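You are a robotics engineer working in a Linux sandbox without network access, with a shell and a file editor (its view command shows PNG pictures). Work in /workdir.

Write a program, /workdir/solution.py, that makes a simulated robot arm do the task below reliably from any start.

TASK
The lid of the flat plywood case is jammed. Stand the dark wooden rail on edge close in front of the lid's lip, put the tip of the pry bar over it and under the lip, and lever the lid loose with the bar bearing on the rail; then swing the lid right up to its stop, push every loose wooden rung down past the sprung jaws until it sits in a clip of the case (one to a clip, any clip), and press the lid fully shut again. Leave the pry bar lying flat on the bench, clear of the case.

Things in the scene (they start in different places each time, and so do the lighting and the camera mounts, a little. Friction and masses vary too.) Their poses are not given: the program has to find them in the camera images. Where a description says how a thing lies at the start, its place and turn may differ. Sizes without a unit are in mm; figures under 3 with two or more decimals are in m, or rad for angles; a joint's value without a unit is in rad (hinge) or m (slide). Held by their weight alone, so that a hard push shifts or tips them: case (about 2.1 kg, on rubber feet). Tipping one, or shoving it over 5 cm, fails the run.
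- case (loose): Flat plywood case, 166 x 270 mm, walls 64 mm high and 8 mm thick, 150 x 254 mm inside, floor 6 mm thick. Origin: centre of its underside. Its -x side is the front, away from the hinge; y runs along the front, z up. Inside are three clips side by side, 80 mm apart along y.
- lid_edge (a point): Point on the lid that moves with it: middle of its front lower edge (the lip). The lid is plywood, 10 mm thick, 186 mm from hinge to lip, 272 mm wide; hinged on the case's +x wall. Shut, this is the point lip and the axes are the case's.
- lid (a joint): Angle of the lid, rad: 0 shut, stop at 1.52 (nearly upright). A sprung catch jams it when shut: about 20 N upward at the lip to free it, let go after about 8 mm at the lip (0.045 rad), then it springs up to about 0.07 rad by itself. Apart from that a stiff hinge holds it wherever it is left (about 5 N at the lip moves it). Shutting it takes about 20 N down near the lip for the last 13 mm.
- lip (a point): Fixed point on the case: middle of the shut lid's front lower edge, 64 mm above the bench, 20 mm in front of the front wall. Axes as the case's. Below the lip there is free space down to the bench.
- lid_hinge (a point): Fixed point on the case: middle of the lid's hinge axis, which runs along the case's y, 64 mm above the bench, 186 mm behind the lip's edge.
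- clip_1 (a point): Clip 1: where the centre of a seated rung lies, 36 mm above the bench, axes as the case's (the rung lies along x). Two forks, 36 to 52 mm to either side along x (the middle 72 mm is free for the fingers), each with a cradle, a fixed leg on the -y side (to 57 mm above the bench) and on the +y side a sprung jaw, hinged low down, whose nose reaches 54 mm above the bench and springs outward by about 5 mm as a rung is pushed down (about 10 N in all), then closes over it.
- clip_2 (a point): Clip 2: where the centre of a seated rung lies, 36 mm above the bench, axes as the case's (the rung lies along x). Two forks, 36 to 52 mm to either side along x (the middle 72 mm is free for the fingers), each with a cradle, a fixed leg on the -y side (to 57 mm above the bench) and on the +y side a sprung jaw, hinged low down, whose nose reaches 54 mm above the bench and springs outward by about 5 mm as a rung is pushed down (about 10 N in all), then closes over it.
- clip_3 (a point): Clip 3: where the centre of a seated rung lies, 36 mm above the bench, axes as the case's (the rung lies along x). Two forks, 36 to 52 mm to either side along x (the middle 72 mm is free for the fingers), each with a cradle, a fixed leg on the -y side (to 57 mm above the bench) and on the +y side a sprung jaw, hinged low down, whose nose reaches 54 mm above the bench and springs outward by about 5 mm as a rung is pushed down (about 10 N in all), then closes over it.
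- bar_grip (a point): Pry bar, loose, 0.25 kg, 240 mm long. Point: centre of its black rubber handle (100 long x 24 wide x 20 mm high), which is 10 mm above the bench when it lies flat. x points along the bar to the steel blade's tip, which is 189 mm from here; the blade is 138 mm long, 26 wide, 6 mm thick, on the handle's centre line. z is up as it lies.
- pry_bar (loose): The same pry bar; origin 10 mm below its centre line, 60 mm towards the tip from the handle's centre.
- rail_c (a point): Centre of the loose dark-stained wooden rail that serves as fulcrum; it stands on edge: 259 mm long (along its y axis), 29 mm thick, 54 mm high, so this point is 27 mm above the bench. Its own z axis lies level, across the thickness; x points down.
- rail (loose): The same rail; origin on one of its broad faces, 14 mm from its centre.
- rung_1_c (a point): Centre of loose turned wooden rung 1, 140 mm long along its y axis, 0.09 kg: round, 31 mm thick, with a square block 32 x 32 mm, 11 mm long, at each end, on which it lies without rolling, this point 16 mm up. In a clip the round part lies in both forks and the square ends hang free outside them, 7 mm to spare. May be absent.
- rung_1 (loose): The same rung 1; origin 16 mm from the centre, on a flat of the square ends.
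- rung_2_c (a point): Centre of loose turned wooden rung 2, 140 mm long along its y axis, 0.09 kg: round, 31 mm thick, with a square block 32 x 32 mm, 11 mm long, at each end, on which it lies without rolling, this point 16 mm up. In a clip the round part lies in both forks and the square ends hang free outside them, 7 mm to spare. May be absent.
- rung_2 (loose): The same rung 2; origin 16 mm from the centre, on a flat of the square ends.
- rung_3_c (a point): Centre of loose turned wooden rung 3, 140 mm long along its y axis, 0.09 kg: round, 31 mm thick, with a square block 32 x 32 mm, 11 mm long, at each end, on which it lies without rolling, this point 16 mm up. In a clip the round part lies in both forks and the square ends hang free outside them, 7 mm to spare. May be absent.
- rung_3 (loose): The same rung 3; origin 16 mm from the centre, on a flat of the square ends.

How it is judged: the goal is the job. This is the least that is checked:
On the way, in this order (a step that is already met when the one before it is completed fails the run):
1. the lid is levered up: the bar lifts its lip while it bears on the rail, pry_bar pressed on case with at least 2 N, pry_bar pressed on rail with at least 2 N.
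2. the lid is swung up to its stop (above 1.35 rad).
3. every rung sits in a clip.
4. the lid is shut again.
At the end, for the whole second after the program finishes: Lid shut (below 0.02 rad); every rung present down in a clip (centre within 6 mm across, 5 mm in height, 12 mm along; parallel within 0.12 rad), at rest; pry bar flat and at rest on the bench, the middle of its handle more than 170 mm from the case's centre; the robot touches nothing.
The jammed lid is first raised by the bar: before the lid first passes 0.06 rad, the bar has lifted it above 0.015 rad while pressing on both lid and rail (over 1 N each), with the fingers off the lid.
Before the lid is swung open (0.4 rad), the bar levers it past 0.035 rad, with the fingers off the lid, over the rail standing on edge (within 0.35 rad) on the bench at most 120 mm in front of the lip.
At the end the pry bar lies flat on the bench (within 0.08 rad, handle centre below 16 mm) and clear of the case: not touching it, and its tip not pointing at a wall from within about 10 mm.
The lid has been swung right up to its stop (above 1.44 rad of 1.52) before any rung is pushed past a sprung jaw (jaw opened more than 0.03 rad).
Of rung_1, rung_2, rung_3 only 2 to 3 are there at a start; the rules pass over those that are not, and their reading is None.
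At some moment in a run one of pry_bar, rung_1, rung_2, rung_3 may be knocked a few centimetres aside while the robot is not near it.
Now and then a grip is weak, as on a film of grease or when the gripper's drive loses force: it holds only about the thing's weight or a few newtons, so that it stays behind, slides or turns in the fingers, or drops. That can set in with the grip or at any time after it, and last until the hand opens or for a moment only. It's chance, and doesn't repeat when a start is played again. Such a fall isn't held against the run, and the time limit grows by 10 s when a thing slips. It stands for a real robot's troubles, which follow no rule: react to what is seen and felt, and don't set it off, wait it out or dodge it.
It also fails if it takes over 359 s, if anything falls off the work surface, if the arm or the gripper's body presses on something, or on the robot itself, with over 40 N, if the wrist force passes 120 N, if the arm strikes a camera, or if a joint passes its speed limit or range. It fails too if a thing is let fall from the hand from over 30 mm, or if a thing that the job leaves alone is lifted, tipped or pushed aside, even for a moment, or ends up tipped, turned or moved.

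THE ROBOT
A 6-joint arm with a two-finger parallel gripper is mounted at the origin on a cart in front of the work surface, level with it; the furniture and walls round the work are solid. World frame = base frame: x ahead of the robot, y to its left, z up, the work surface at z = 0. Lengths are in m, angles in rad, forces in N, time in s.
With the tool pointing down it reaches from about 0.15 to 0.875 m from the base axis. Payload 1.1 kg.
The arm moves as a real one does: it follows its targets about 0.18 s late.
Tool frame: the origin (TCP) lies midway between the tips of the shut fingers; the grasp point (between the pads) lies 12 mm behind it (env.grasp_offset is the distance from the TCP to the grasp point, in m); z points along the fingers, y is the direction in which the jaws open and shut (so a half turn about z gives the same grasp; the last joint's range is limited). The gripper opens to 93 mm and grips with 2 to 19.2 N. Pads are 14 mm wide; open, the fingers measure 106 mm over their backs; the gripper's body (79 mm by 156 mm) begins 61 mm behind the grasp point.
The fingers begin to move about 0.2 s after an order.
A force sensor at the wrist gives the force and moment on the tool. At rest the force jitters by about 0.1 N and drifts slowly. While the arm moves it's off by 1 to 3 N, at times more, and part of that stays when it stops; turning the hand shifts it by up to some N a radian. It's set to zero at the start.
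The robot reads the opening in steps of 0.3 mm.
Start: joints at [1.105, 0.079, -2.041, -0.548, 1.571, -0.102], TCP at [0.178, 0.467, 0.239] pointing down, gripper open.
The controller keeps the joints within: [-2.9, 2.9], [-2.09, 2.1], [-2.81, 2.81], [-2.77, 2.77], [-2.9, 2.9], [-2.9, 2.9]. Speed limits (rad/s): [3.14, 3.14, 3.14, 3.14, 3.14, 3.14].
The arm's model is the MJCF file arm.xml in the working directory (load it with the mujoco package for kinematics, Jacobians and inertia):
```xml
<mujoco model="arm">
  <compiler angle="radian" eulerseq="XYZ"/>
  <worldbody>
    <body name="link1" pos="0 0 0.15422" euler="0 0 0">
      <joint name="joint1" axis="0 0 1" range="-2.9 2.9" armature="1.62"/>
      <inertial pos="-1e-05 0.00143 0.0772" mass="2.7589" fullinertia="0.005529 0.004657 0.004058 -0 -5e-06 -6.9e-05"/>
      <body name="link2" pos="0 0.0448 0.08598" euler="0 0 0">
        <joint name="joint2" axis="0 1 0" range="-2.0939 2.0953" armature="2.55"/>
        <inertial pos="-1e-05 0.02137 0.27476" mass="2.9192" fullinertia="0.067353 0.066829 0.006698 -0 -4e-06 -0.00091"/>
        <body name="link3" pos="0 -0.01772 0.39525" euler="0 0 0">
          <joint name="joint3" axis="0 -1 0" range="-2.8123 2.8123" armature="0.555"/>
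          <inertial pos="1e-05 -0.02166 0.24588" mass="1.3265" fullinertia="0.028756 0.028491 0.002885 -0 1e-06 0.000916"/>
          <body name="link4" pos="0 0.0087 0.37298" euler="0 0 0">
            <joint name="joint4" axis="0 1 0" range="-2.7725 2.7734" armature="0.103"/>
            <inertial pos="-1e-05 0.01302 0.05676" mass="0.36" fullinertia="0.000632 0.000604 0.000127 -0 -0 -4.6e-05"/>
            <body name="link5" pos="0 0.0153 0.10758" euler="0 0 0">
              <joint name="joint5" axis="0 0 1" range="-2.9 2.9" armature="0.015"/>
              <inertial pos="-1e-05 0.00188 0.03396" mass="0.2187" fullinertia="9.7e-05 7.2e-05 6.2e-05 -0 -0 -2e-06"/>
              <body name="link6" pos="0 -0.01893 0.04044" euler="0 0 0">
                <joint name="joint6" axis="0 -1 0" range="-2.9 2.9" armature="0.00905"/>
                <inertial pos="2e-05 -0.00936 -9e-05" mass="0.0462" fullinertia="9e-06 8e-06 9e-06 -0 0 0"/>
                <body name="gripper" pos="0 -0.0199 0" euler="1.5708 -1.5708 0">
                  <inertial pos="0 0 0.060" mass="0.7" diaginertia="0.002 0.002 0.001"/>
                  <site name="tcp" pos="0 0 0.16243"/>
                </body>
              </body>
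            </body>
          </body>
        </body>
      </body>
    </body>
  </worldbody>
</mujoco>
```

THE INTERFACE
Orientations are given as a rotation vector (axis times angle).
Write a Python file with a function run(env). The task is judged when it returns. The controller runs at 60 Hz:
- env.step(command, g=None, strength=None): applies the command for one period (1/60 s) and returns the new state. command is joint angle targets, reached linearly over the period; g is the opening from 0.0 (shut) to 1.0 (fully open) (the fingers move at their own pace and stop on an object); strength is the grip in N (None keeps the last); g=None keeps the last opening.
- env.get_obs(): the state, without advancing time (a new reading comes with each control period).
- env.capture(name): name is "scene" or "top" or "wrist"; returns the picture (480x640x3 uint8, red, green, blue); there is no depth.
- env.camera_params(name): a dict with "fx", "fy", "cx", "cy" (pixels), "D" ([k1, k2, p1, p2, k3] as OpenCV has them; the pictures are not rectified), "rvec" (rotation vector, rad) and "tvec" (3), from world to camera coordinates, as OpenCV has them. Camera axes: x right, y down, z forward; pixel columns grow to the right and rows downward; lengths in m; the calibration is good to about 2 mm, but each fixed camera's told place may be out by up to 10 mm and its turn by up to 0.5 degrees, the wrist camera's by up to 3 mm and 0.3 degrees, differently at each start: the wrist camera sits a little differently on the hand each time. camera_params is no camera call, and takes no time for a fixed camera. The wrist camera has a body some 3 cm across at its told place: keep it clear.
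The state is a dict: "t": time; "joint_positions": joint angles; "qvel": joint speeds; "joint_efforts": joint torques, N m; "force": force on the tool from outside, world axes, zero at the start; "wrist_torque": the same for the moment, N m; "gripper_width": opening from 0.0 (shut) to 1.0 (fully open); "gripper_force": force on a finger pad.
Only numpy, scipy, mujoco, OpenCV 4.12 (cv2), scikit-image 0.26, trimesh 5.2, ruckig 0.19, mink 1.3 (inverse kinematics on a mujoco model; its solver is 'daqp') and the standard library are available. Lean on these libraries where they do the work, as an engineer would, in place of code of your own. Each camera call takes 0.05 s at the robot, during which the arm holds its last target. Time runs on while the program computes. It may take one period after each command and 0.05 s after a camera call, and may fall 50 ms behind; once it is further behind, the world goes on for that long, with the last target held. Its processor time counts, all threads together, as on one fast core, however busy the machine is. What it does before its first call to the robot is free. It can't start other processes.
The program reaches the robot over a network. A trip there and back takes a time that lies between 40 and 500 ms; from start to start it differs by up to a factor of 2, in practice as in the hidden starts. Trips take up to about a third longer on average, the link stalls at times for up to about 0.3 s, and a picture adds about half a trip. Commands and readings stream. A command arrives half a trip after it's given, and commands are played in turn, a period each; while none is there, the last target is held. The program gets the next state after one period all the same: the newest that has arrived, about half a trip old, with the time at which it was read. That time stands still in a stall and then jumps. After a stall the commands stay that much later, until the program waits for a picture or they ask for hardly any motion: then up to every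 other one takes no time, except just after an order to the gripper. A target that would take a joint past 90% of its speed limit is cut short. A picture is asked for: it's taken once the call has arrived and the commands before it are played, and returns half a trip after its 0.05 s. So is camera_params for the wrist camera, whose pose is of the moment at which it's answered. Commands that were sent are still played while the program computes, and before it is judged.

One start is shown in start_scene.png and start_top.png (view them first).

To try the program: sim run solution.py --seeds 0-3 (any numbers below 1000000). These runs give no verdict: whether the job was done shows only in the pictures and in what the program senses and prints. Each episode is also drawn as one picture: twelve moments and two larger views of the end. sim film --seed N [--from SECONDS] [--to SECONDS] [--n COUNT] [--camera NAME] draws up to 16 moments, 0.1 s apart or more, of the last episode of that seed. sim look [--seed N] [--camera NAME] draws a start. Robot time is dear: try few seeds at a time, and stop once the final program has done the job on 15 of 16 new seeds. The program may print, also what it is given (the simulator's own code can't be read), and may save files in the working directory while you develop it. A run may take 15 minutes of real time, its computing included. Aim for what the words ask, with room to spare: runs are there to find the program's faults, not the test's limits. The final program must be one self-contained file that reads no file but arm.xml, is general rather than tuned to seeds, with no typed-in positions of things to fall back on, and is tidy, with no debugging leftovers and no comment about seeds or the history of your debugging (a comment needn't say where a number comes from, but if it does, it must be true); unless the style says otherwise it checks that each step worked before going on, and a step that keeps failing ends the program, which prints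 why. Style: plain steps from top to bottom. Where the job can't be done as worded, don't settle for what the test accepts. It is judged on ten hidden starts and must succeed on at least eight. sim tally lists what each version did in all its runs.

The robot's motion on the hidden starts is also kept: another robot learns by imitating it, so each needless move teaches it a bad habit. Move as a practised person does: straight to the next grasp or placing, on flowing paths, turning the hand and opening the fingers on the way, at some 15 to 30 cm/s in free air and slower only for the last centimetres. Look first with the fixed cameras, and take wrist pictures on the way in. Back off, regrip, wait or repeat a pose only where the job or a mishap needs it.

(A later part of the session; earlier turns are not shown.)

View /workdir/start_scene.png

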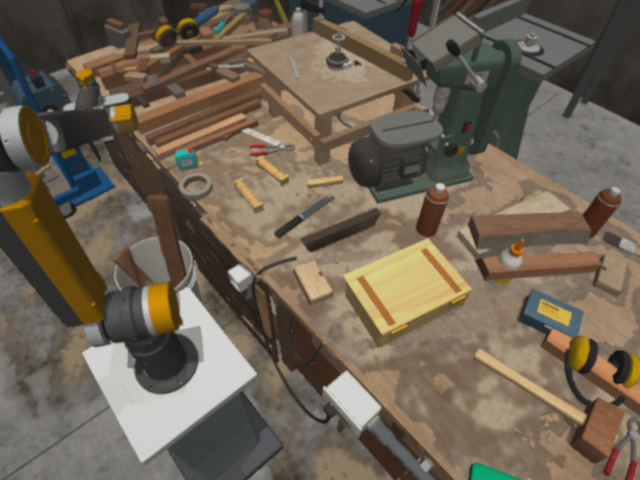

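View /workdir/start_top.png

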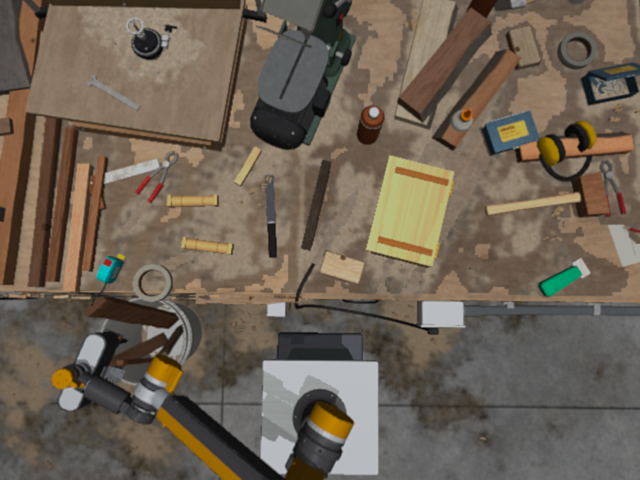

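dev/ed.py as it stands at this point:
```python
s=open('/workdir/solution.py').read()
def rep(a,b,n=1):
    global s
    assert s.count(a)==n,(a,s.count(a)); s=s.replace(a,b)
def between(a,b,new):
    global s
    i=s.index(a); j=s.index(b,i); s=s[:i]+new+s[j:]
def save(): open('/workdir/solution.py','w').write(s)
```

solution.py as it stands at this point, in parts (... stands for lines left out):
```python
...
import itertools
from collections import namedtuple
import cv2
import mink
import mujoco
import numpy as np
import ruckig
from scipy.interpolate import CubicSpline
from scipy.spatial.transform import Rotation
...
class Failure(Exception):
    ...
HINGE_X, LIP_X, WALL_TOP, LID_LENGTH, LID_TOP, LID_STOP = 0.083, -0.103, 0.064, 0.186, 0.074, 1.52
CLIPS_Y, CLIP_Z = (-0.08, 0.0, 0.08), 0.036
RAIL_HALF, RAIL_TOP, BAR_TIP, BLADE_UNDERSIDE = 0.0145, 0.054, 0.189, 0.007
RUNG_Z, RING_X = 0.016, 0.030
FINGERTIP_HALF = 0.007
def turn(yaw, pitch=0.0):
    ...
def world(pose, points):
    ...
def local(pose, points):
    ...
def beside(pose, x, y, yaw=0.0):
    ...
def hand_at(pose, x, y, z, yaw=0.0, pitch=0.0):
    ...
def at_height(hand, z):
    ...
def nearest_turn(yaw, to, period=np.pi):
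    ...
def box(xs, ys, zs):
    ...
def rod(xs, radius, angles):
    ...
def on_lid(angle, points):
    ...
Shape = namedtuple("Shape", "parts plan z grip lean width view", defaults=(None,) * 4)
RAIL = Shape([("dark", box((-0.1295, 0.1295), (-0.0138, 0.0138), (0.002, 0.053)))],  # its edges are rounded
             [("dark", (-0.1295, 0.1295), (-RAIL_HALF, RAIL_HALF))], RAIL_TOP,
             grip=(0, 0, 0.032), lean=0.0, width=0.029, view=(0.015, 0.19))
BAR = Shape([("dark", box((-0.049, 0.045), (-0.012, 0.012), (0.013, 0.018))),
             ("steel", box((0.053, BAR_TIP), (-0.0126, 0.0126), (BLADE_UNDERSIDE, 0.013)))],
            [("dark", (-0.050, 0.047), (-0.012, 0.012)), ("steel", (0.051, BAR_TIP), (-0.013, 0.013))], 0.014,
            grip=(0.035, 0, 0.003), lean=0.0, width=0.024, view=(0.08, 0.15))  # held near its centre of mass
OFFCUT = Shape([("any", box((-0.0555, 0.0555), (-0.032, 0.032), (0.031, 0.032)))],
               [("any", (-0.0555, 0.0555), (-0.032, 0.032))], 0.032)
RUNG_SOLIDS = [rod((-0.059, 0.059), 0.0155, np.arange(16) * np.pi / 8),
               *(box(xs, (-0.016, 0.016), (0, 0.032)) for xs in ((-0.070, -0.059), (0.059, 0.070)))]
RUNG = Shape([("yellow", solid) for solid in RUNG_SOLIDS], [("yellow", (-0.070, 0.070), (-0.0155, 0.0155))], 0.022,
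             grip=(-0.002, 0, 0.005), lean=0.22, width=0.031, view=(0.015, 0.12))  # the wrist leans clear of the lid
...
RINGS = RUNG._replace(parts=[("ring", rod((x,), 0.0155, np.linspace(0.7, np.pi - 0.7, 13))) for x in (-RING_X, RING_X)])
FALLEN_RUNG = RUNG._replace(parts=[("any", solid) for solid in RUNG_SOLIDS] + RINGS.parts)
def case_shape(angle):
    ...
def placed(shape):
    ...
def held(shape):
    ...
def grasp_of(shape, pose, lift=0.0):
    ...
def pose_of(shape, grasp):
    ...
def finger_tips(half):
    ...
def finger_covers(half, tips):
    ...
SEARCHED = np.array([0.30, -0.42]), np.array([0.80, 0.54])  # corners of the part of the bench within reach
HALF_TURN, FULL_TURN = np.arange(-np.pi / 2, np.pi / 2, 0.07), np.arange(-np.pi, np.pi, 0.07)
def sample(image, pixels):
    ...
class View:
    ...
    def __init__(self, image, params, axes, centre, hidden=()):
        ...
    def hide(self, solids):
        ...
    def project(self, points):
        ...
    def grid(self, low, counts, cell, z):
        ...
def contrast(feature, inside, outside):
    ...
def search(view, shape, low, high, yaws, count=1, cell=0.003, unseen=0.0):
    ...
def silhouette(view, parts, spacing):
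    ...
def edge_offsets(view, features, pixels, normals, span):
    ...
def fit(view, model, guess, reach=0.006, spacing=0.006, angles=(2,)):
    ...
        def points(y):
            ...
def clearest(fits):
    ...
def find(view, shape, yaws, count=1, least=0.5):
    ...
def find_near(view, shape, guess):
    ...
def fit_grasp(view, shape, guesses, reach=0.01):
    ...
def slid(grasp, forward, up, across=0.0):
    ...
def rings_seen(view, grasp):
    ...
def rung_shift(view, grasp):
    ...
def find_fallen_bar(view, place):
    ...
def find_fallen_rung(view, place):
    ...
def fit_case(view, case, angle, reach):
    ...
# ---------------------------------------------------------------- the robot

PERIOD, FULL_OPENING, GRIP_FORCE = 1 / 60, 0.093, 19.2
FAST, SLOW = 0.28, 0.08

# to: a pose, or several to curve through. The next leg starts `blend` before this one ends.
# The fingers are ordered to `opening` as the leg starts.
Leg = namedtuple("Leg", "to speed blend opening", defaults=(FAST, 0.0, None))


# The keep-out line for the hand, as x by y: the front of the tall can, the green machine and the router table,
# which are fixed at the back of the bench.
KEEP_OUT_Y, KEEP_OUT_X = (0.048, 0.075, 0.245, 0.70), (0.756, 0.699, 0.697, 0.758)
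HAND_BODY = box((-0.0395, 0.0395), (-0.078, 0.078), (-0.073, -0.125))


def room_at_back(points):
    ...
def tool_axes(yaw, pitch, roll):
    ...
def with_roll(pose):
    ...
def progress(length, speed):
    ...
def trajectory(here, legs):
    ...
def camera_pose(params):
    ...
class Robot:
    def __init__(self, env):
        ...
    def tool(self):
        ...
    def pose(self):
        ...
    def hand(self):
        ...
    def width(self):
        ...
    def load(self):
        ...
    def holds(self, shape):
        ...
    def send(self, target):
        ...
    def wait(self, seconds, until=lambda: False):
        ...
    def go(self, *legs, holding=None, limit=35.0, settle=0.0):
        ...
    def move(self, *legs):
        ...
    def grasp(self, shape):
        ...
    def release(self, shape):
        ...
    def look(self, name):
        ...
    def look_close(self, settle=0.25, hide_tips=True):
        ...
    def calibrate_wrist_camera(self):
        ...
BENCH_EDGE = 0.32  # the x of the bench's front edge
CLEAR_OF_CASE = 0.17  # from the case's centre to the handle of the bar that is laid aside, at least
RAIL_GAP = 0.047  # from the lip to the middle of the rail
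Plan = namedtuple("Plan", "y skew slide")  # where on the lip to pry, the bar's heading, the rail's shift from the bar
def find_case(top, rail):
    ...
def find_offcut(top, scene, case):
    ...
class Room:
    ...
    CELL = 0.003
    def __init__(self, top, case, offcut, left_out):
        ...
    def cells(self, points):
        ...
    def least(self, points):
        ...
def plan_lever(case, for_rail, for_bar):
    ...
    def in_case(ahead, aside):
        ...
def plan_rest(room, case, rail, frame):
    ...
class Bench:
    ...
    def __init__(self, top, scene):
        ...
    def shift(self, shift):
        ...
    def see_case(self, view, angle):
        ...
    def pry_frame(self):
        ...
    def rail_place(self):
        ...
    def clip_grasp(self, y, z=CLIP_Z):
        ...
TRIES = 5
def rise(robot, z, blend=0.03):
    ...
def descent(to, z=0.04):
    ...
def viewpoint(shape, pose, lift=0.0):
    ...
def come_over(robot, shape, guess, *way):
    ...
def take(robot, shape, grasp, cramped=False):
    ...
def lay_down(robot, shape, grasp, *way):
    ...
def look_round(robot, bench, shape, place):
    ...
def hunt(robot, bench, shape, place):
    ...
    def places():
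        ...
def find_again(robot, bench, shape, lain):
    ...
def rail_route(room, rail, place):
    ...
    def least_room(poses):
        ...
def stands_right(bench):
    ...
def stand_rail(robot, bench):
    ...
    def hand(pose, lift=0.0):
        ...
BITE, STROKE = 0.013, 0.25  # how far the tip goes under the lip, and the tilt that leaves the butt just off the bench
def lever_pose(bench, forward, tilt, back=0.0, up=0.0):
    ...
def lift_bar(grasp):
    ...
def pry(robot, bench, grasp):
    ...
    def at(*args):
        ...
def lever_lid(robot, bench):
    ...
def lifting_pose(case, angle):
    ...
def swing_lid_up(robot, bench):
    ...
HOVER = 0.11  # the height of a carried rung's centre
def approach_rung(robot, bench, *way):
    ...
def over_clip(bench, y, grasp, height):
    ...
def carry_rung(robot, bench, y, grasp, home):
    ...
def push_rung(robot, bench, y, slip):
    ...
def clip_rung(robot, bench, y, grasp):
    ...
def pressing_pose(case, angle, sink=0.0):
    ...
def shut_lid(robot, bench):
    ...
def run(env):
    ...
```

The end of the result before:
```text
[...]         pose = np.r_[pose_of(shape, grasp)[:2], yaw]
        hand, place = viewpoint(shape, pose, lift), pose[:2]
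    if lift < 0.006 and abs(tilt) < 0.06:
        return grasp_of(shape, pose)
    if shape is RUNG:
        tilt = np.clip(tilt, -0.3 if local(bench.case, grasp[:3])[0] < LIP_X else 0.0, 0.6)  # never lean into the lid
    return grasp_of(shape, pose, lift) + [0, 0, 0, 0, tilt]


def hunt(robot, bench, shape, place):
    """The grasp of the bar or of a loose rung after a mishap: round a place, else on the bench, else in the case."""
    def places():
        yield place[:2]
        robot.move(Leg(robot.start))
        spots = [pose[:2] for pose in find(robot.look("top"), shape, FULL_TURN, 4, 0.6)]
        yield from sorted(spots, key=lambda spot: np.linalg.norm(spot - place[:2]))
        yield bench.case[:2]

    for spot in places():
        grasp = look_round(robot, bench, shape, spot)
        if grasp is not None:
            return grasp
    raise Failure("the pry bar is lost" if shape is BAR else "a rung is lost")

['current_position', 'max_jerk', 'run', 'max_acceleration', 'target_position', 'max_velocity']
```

```bash
cd /workdir && python - <<'E'
import sys; sys.path.insert(0,'dev')
from ed import *
rep("defaults=(FAST, 0.0, None))\n\n\n# The keep-out","defaults=(FAST, 0.0, None))\n\n# The keep-out")
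save()
E
sim run solution.py --seeds 200-203; sim tally | tail -2
```

```text
seed 200: ran (66.93 s, 0.48 s of it while the program computed)
  peaks (forces smoothed over 0.04 s; joint_speed as a share of its limit): {'wrist_N': 12.15, 'joint_speed': 0.57}
  printed:
    Done: 3 rungs are clipped in and the lid is shut.
seed 201: ran (54.77 s, 0.41 s of it while the program computed)
  peaks (forces smoothed over 0.04 s; joint_speed as a share of its limit): {'wrist_N': 13.49, 'joint_speed': 0.6}
  printed:
    Done: 2 rungs are clipped in and the lid is shut.
seed 202: ran (55.17 s, 0.6 s of it while the program computed)
  peaks (forces smoothed over 0.04 s; joint_speed as a share of its limit): {'wrist_N': 12.42, 'joint_speed': 0.69}
  printed:
    Done: 2 rungs are clipped in and the lid is shut.
seed 203: ran (71.43 s, 0.58 s of it while the program computed)
  peaks (forces smoothed over 0.04 s; joint_speed as a share of its limit): {'wrist_N': 12.3, 'joint_speed': 0.56}
  printed:
    Done: 3 rungs are clipped in and the lid is shut.
seed 200 drawn, picture: /workdir/pics/film_30_200.png
seed 201 drawn, picture: /workdir/pics/film_30_201.png
seed 202 drawn, picture: /workdir/pics/film_30_202.png
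seed 203 drawn, picture: /workdir/pics/film_30_203.png
4 run
version 21, dev/recorded_6877.py: 1 runs, on seeds 12; peak wrist force 23 N, highest fall 29 mm, largest shift of a thing to be left alone 0 mm
version 22, solution.py as it stands: 4 runs, on seeds 200-203; peak wrist force 14 N, highest fall 42 mm, largest shift of a thing to be left alone 0 mm
```

View /workdir/pics/film_30_203.png

View /workdir/pics/film_30_202.png

View /workdir/pics/film_30_201.png

View /workdir/pics/film_30_200.png

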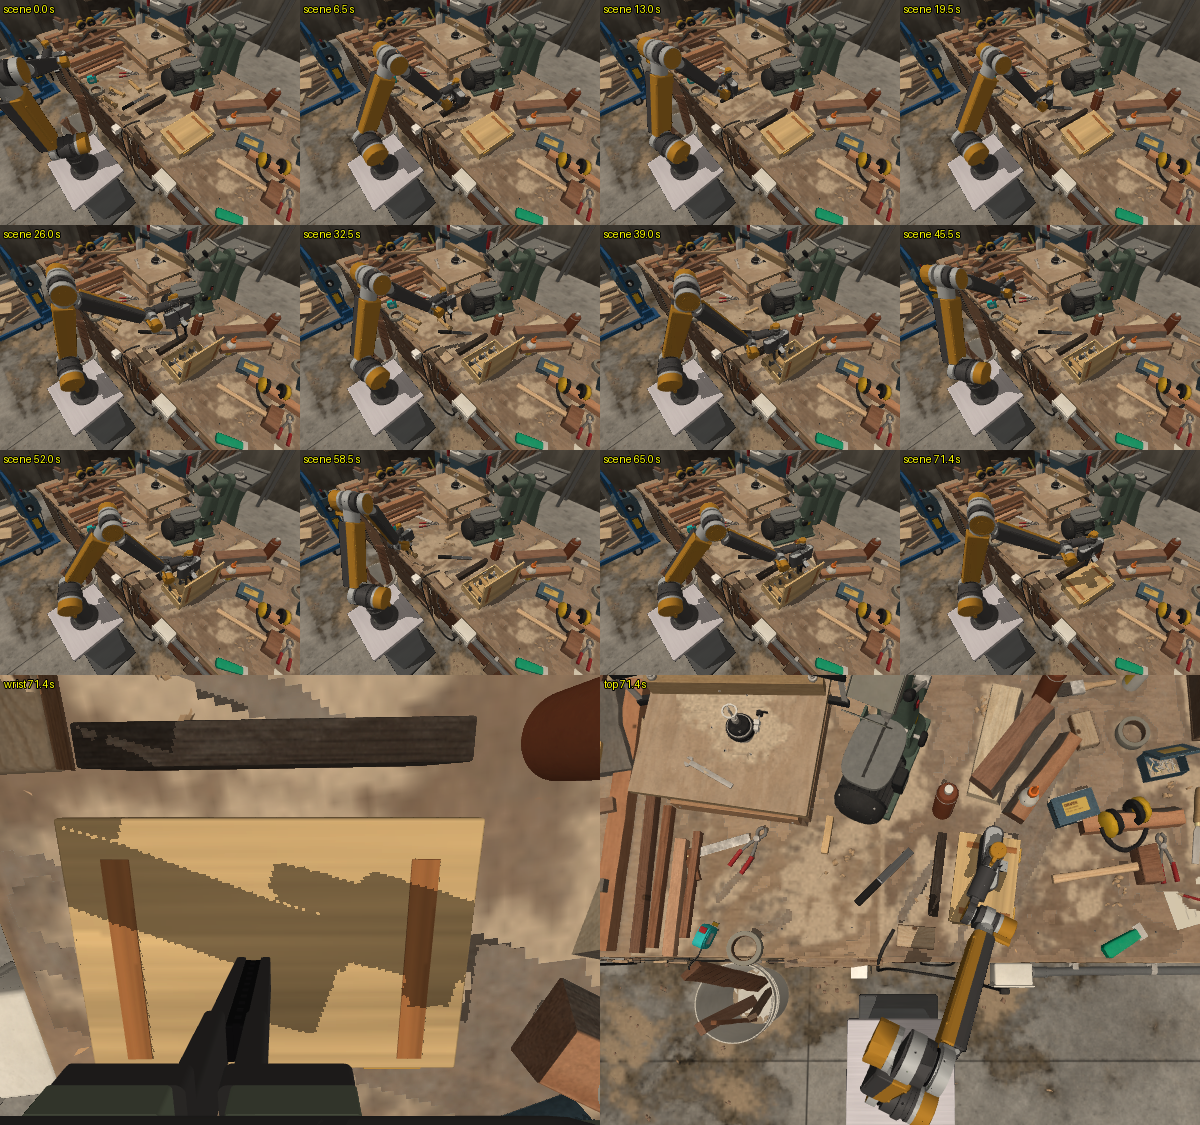

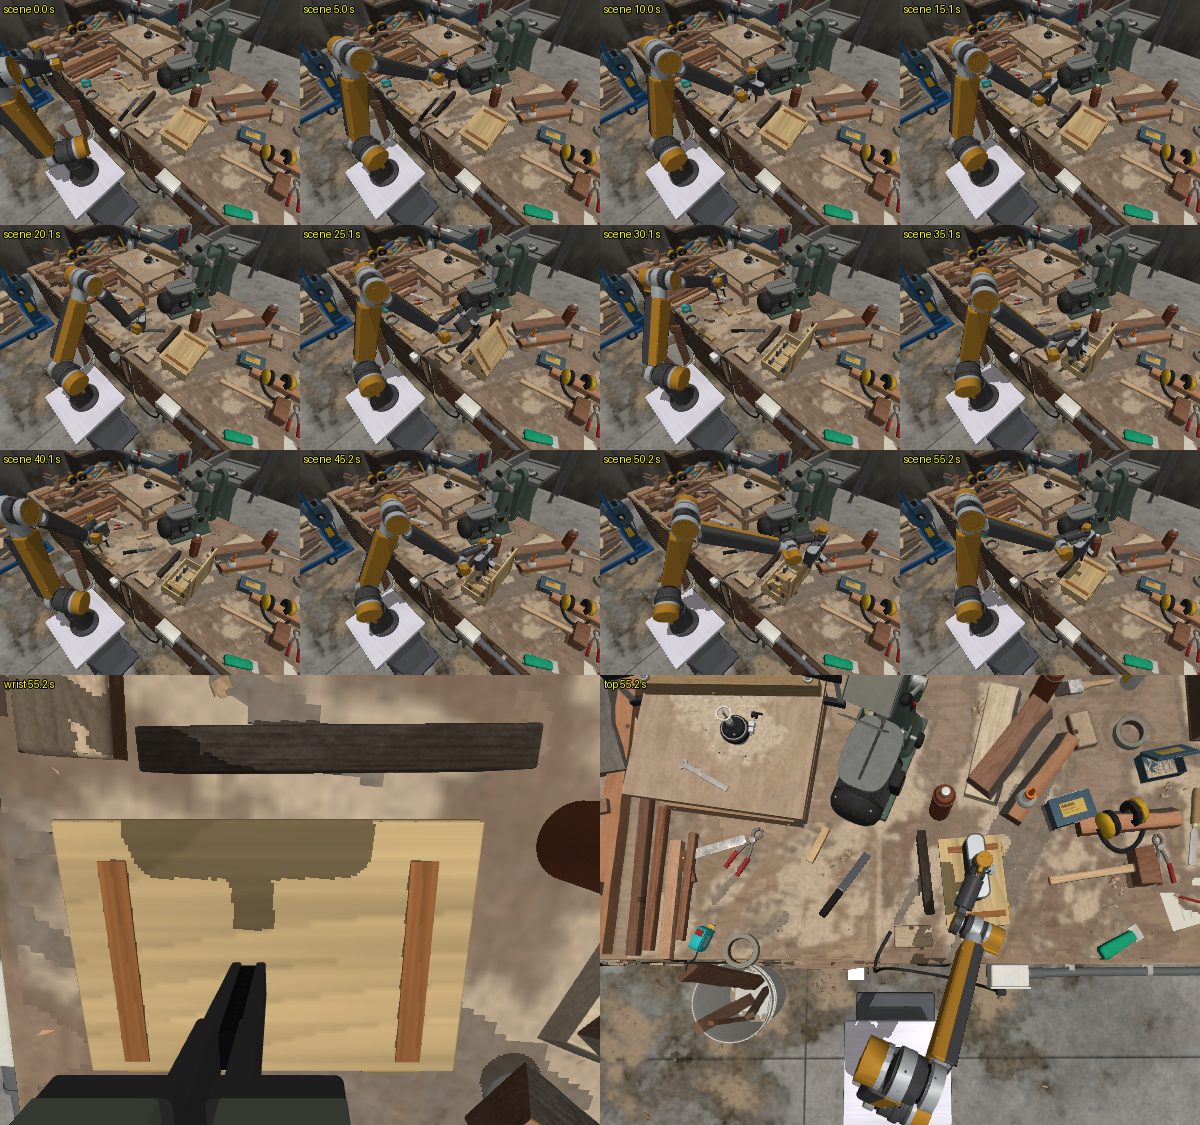

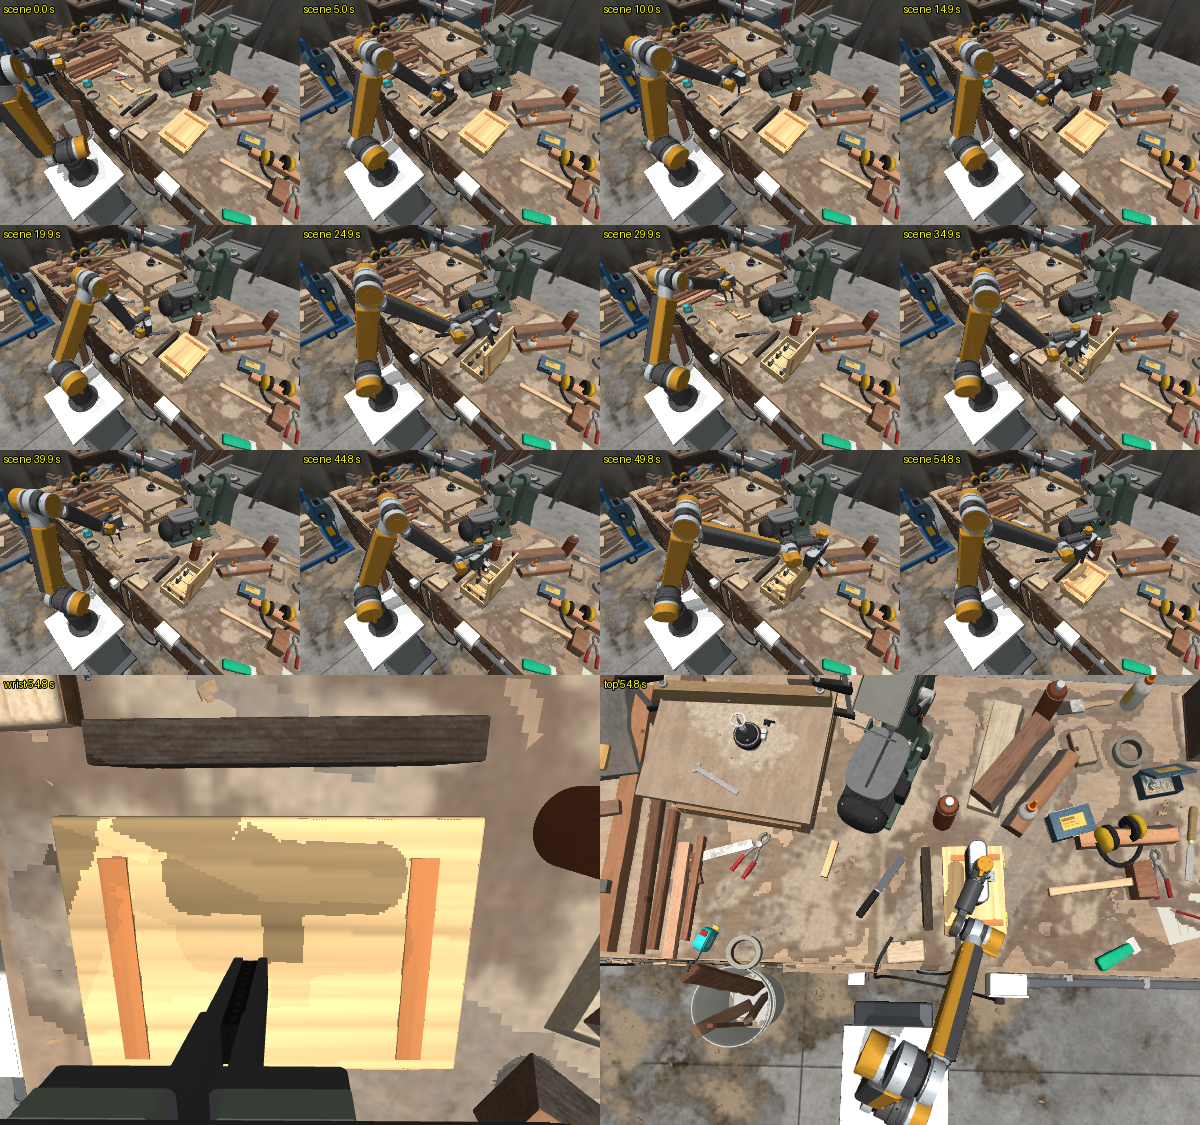

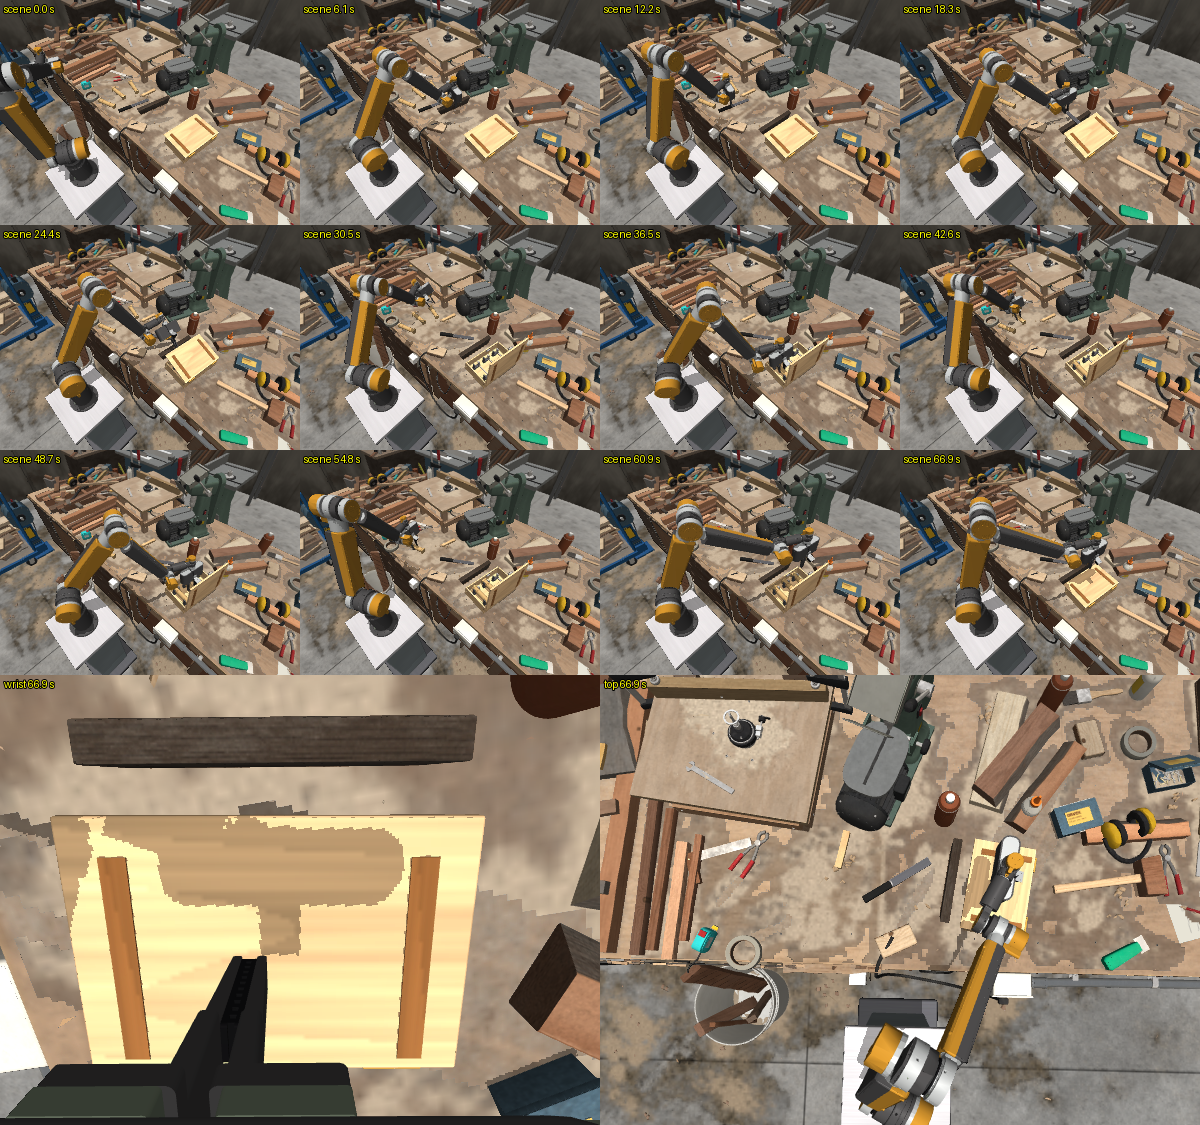

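```bash
cd /workdir && sim film --seed 203 --from 31 --to 40 --n 16 --camera wrist
```

```text
picture: /workdir/pics/part_5_203.png
```

View /workdir/pics/part_5_203.png

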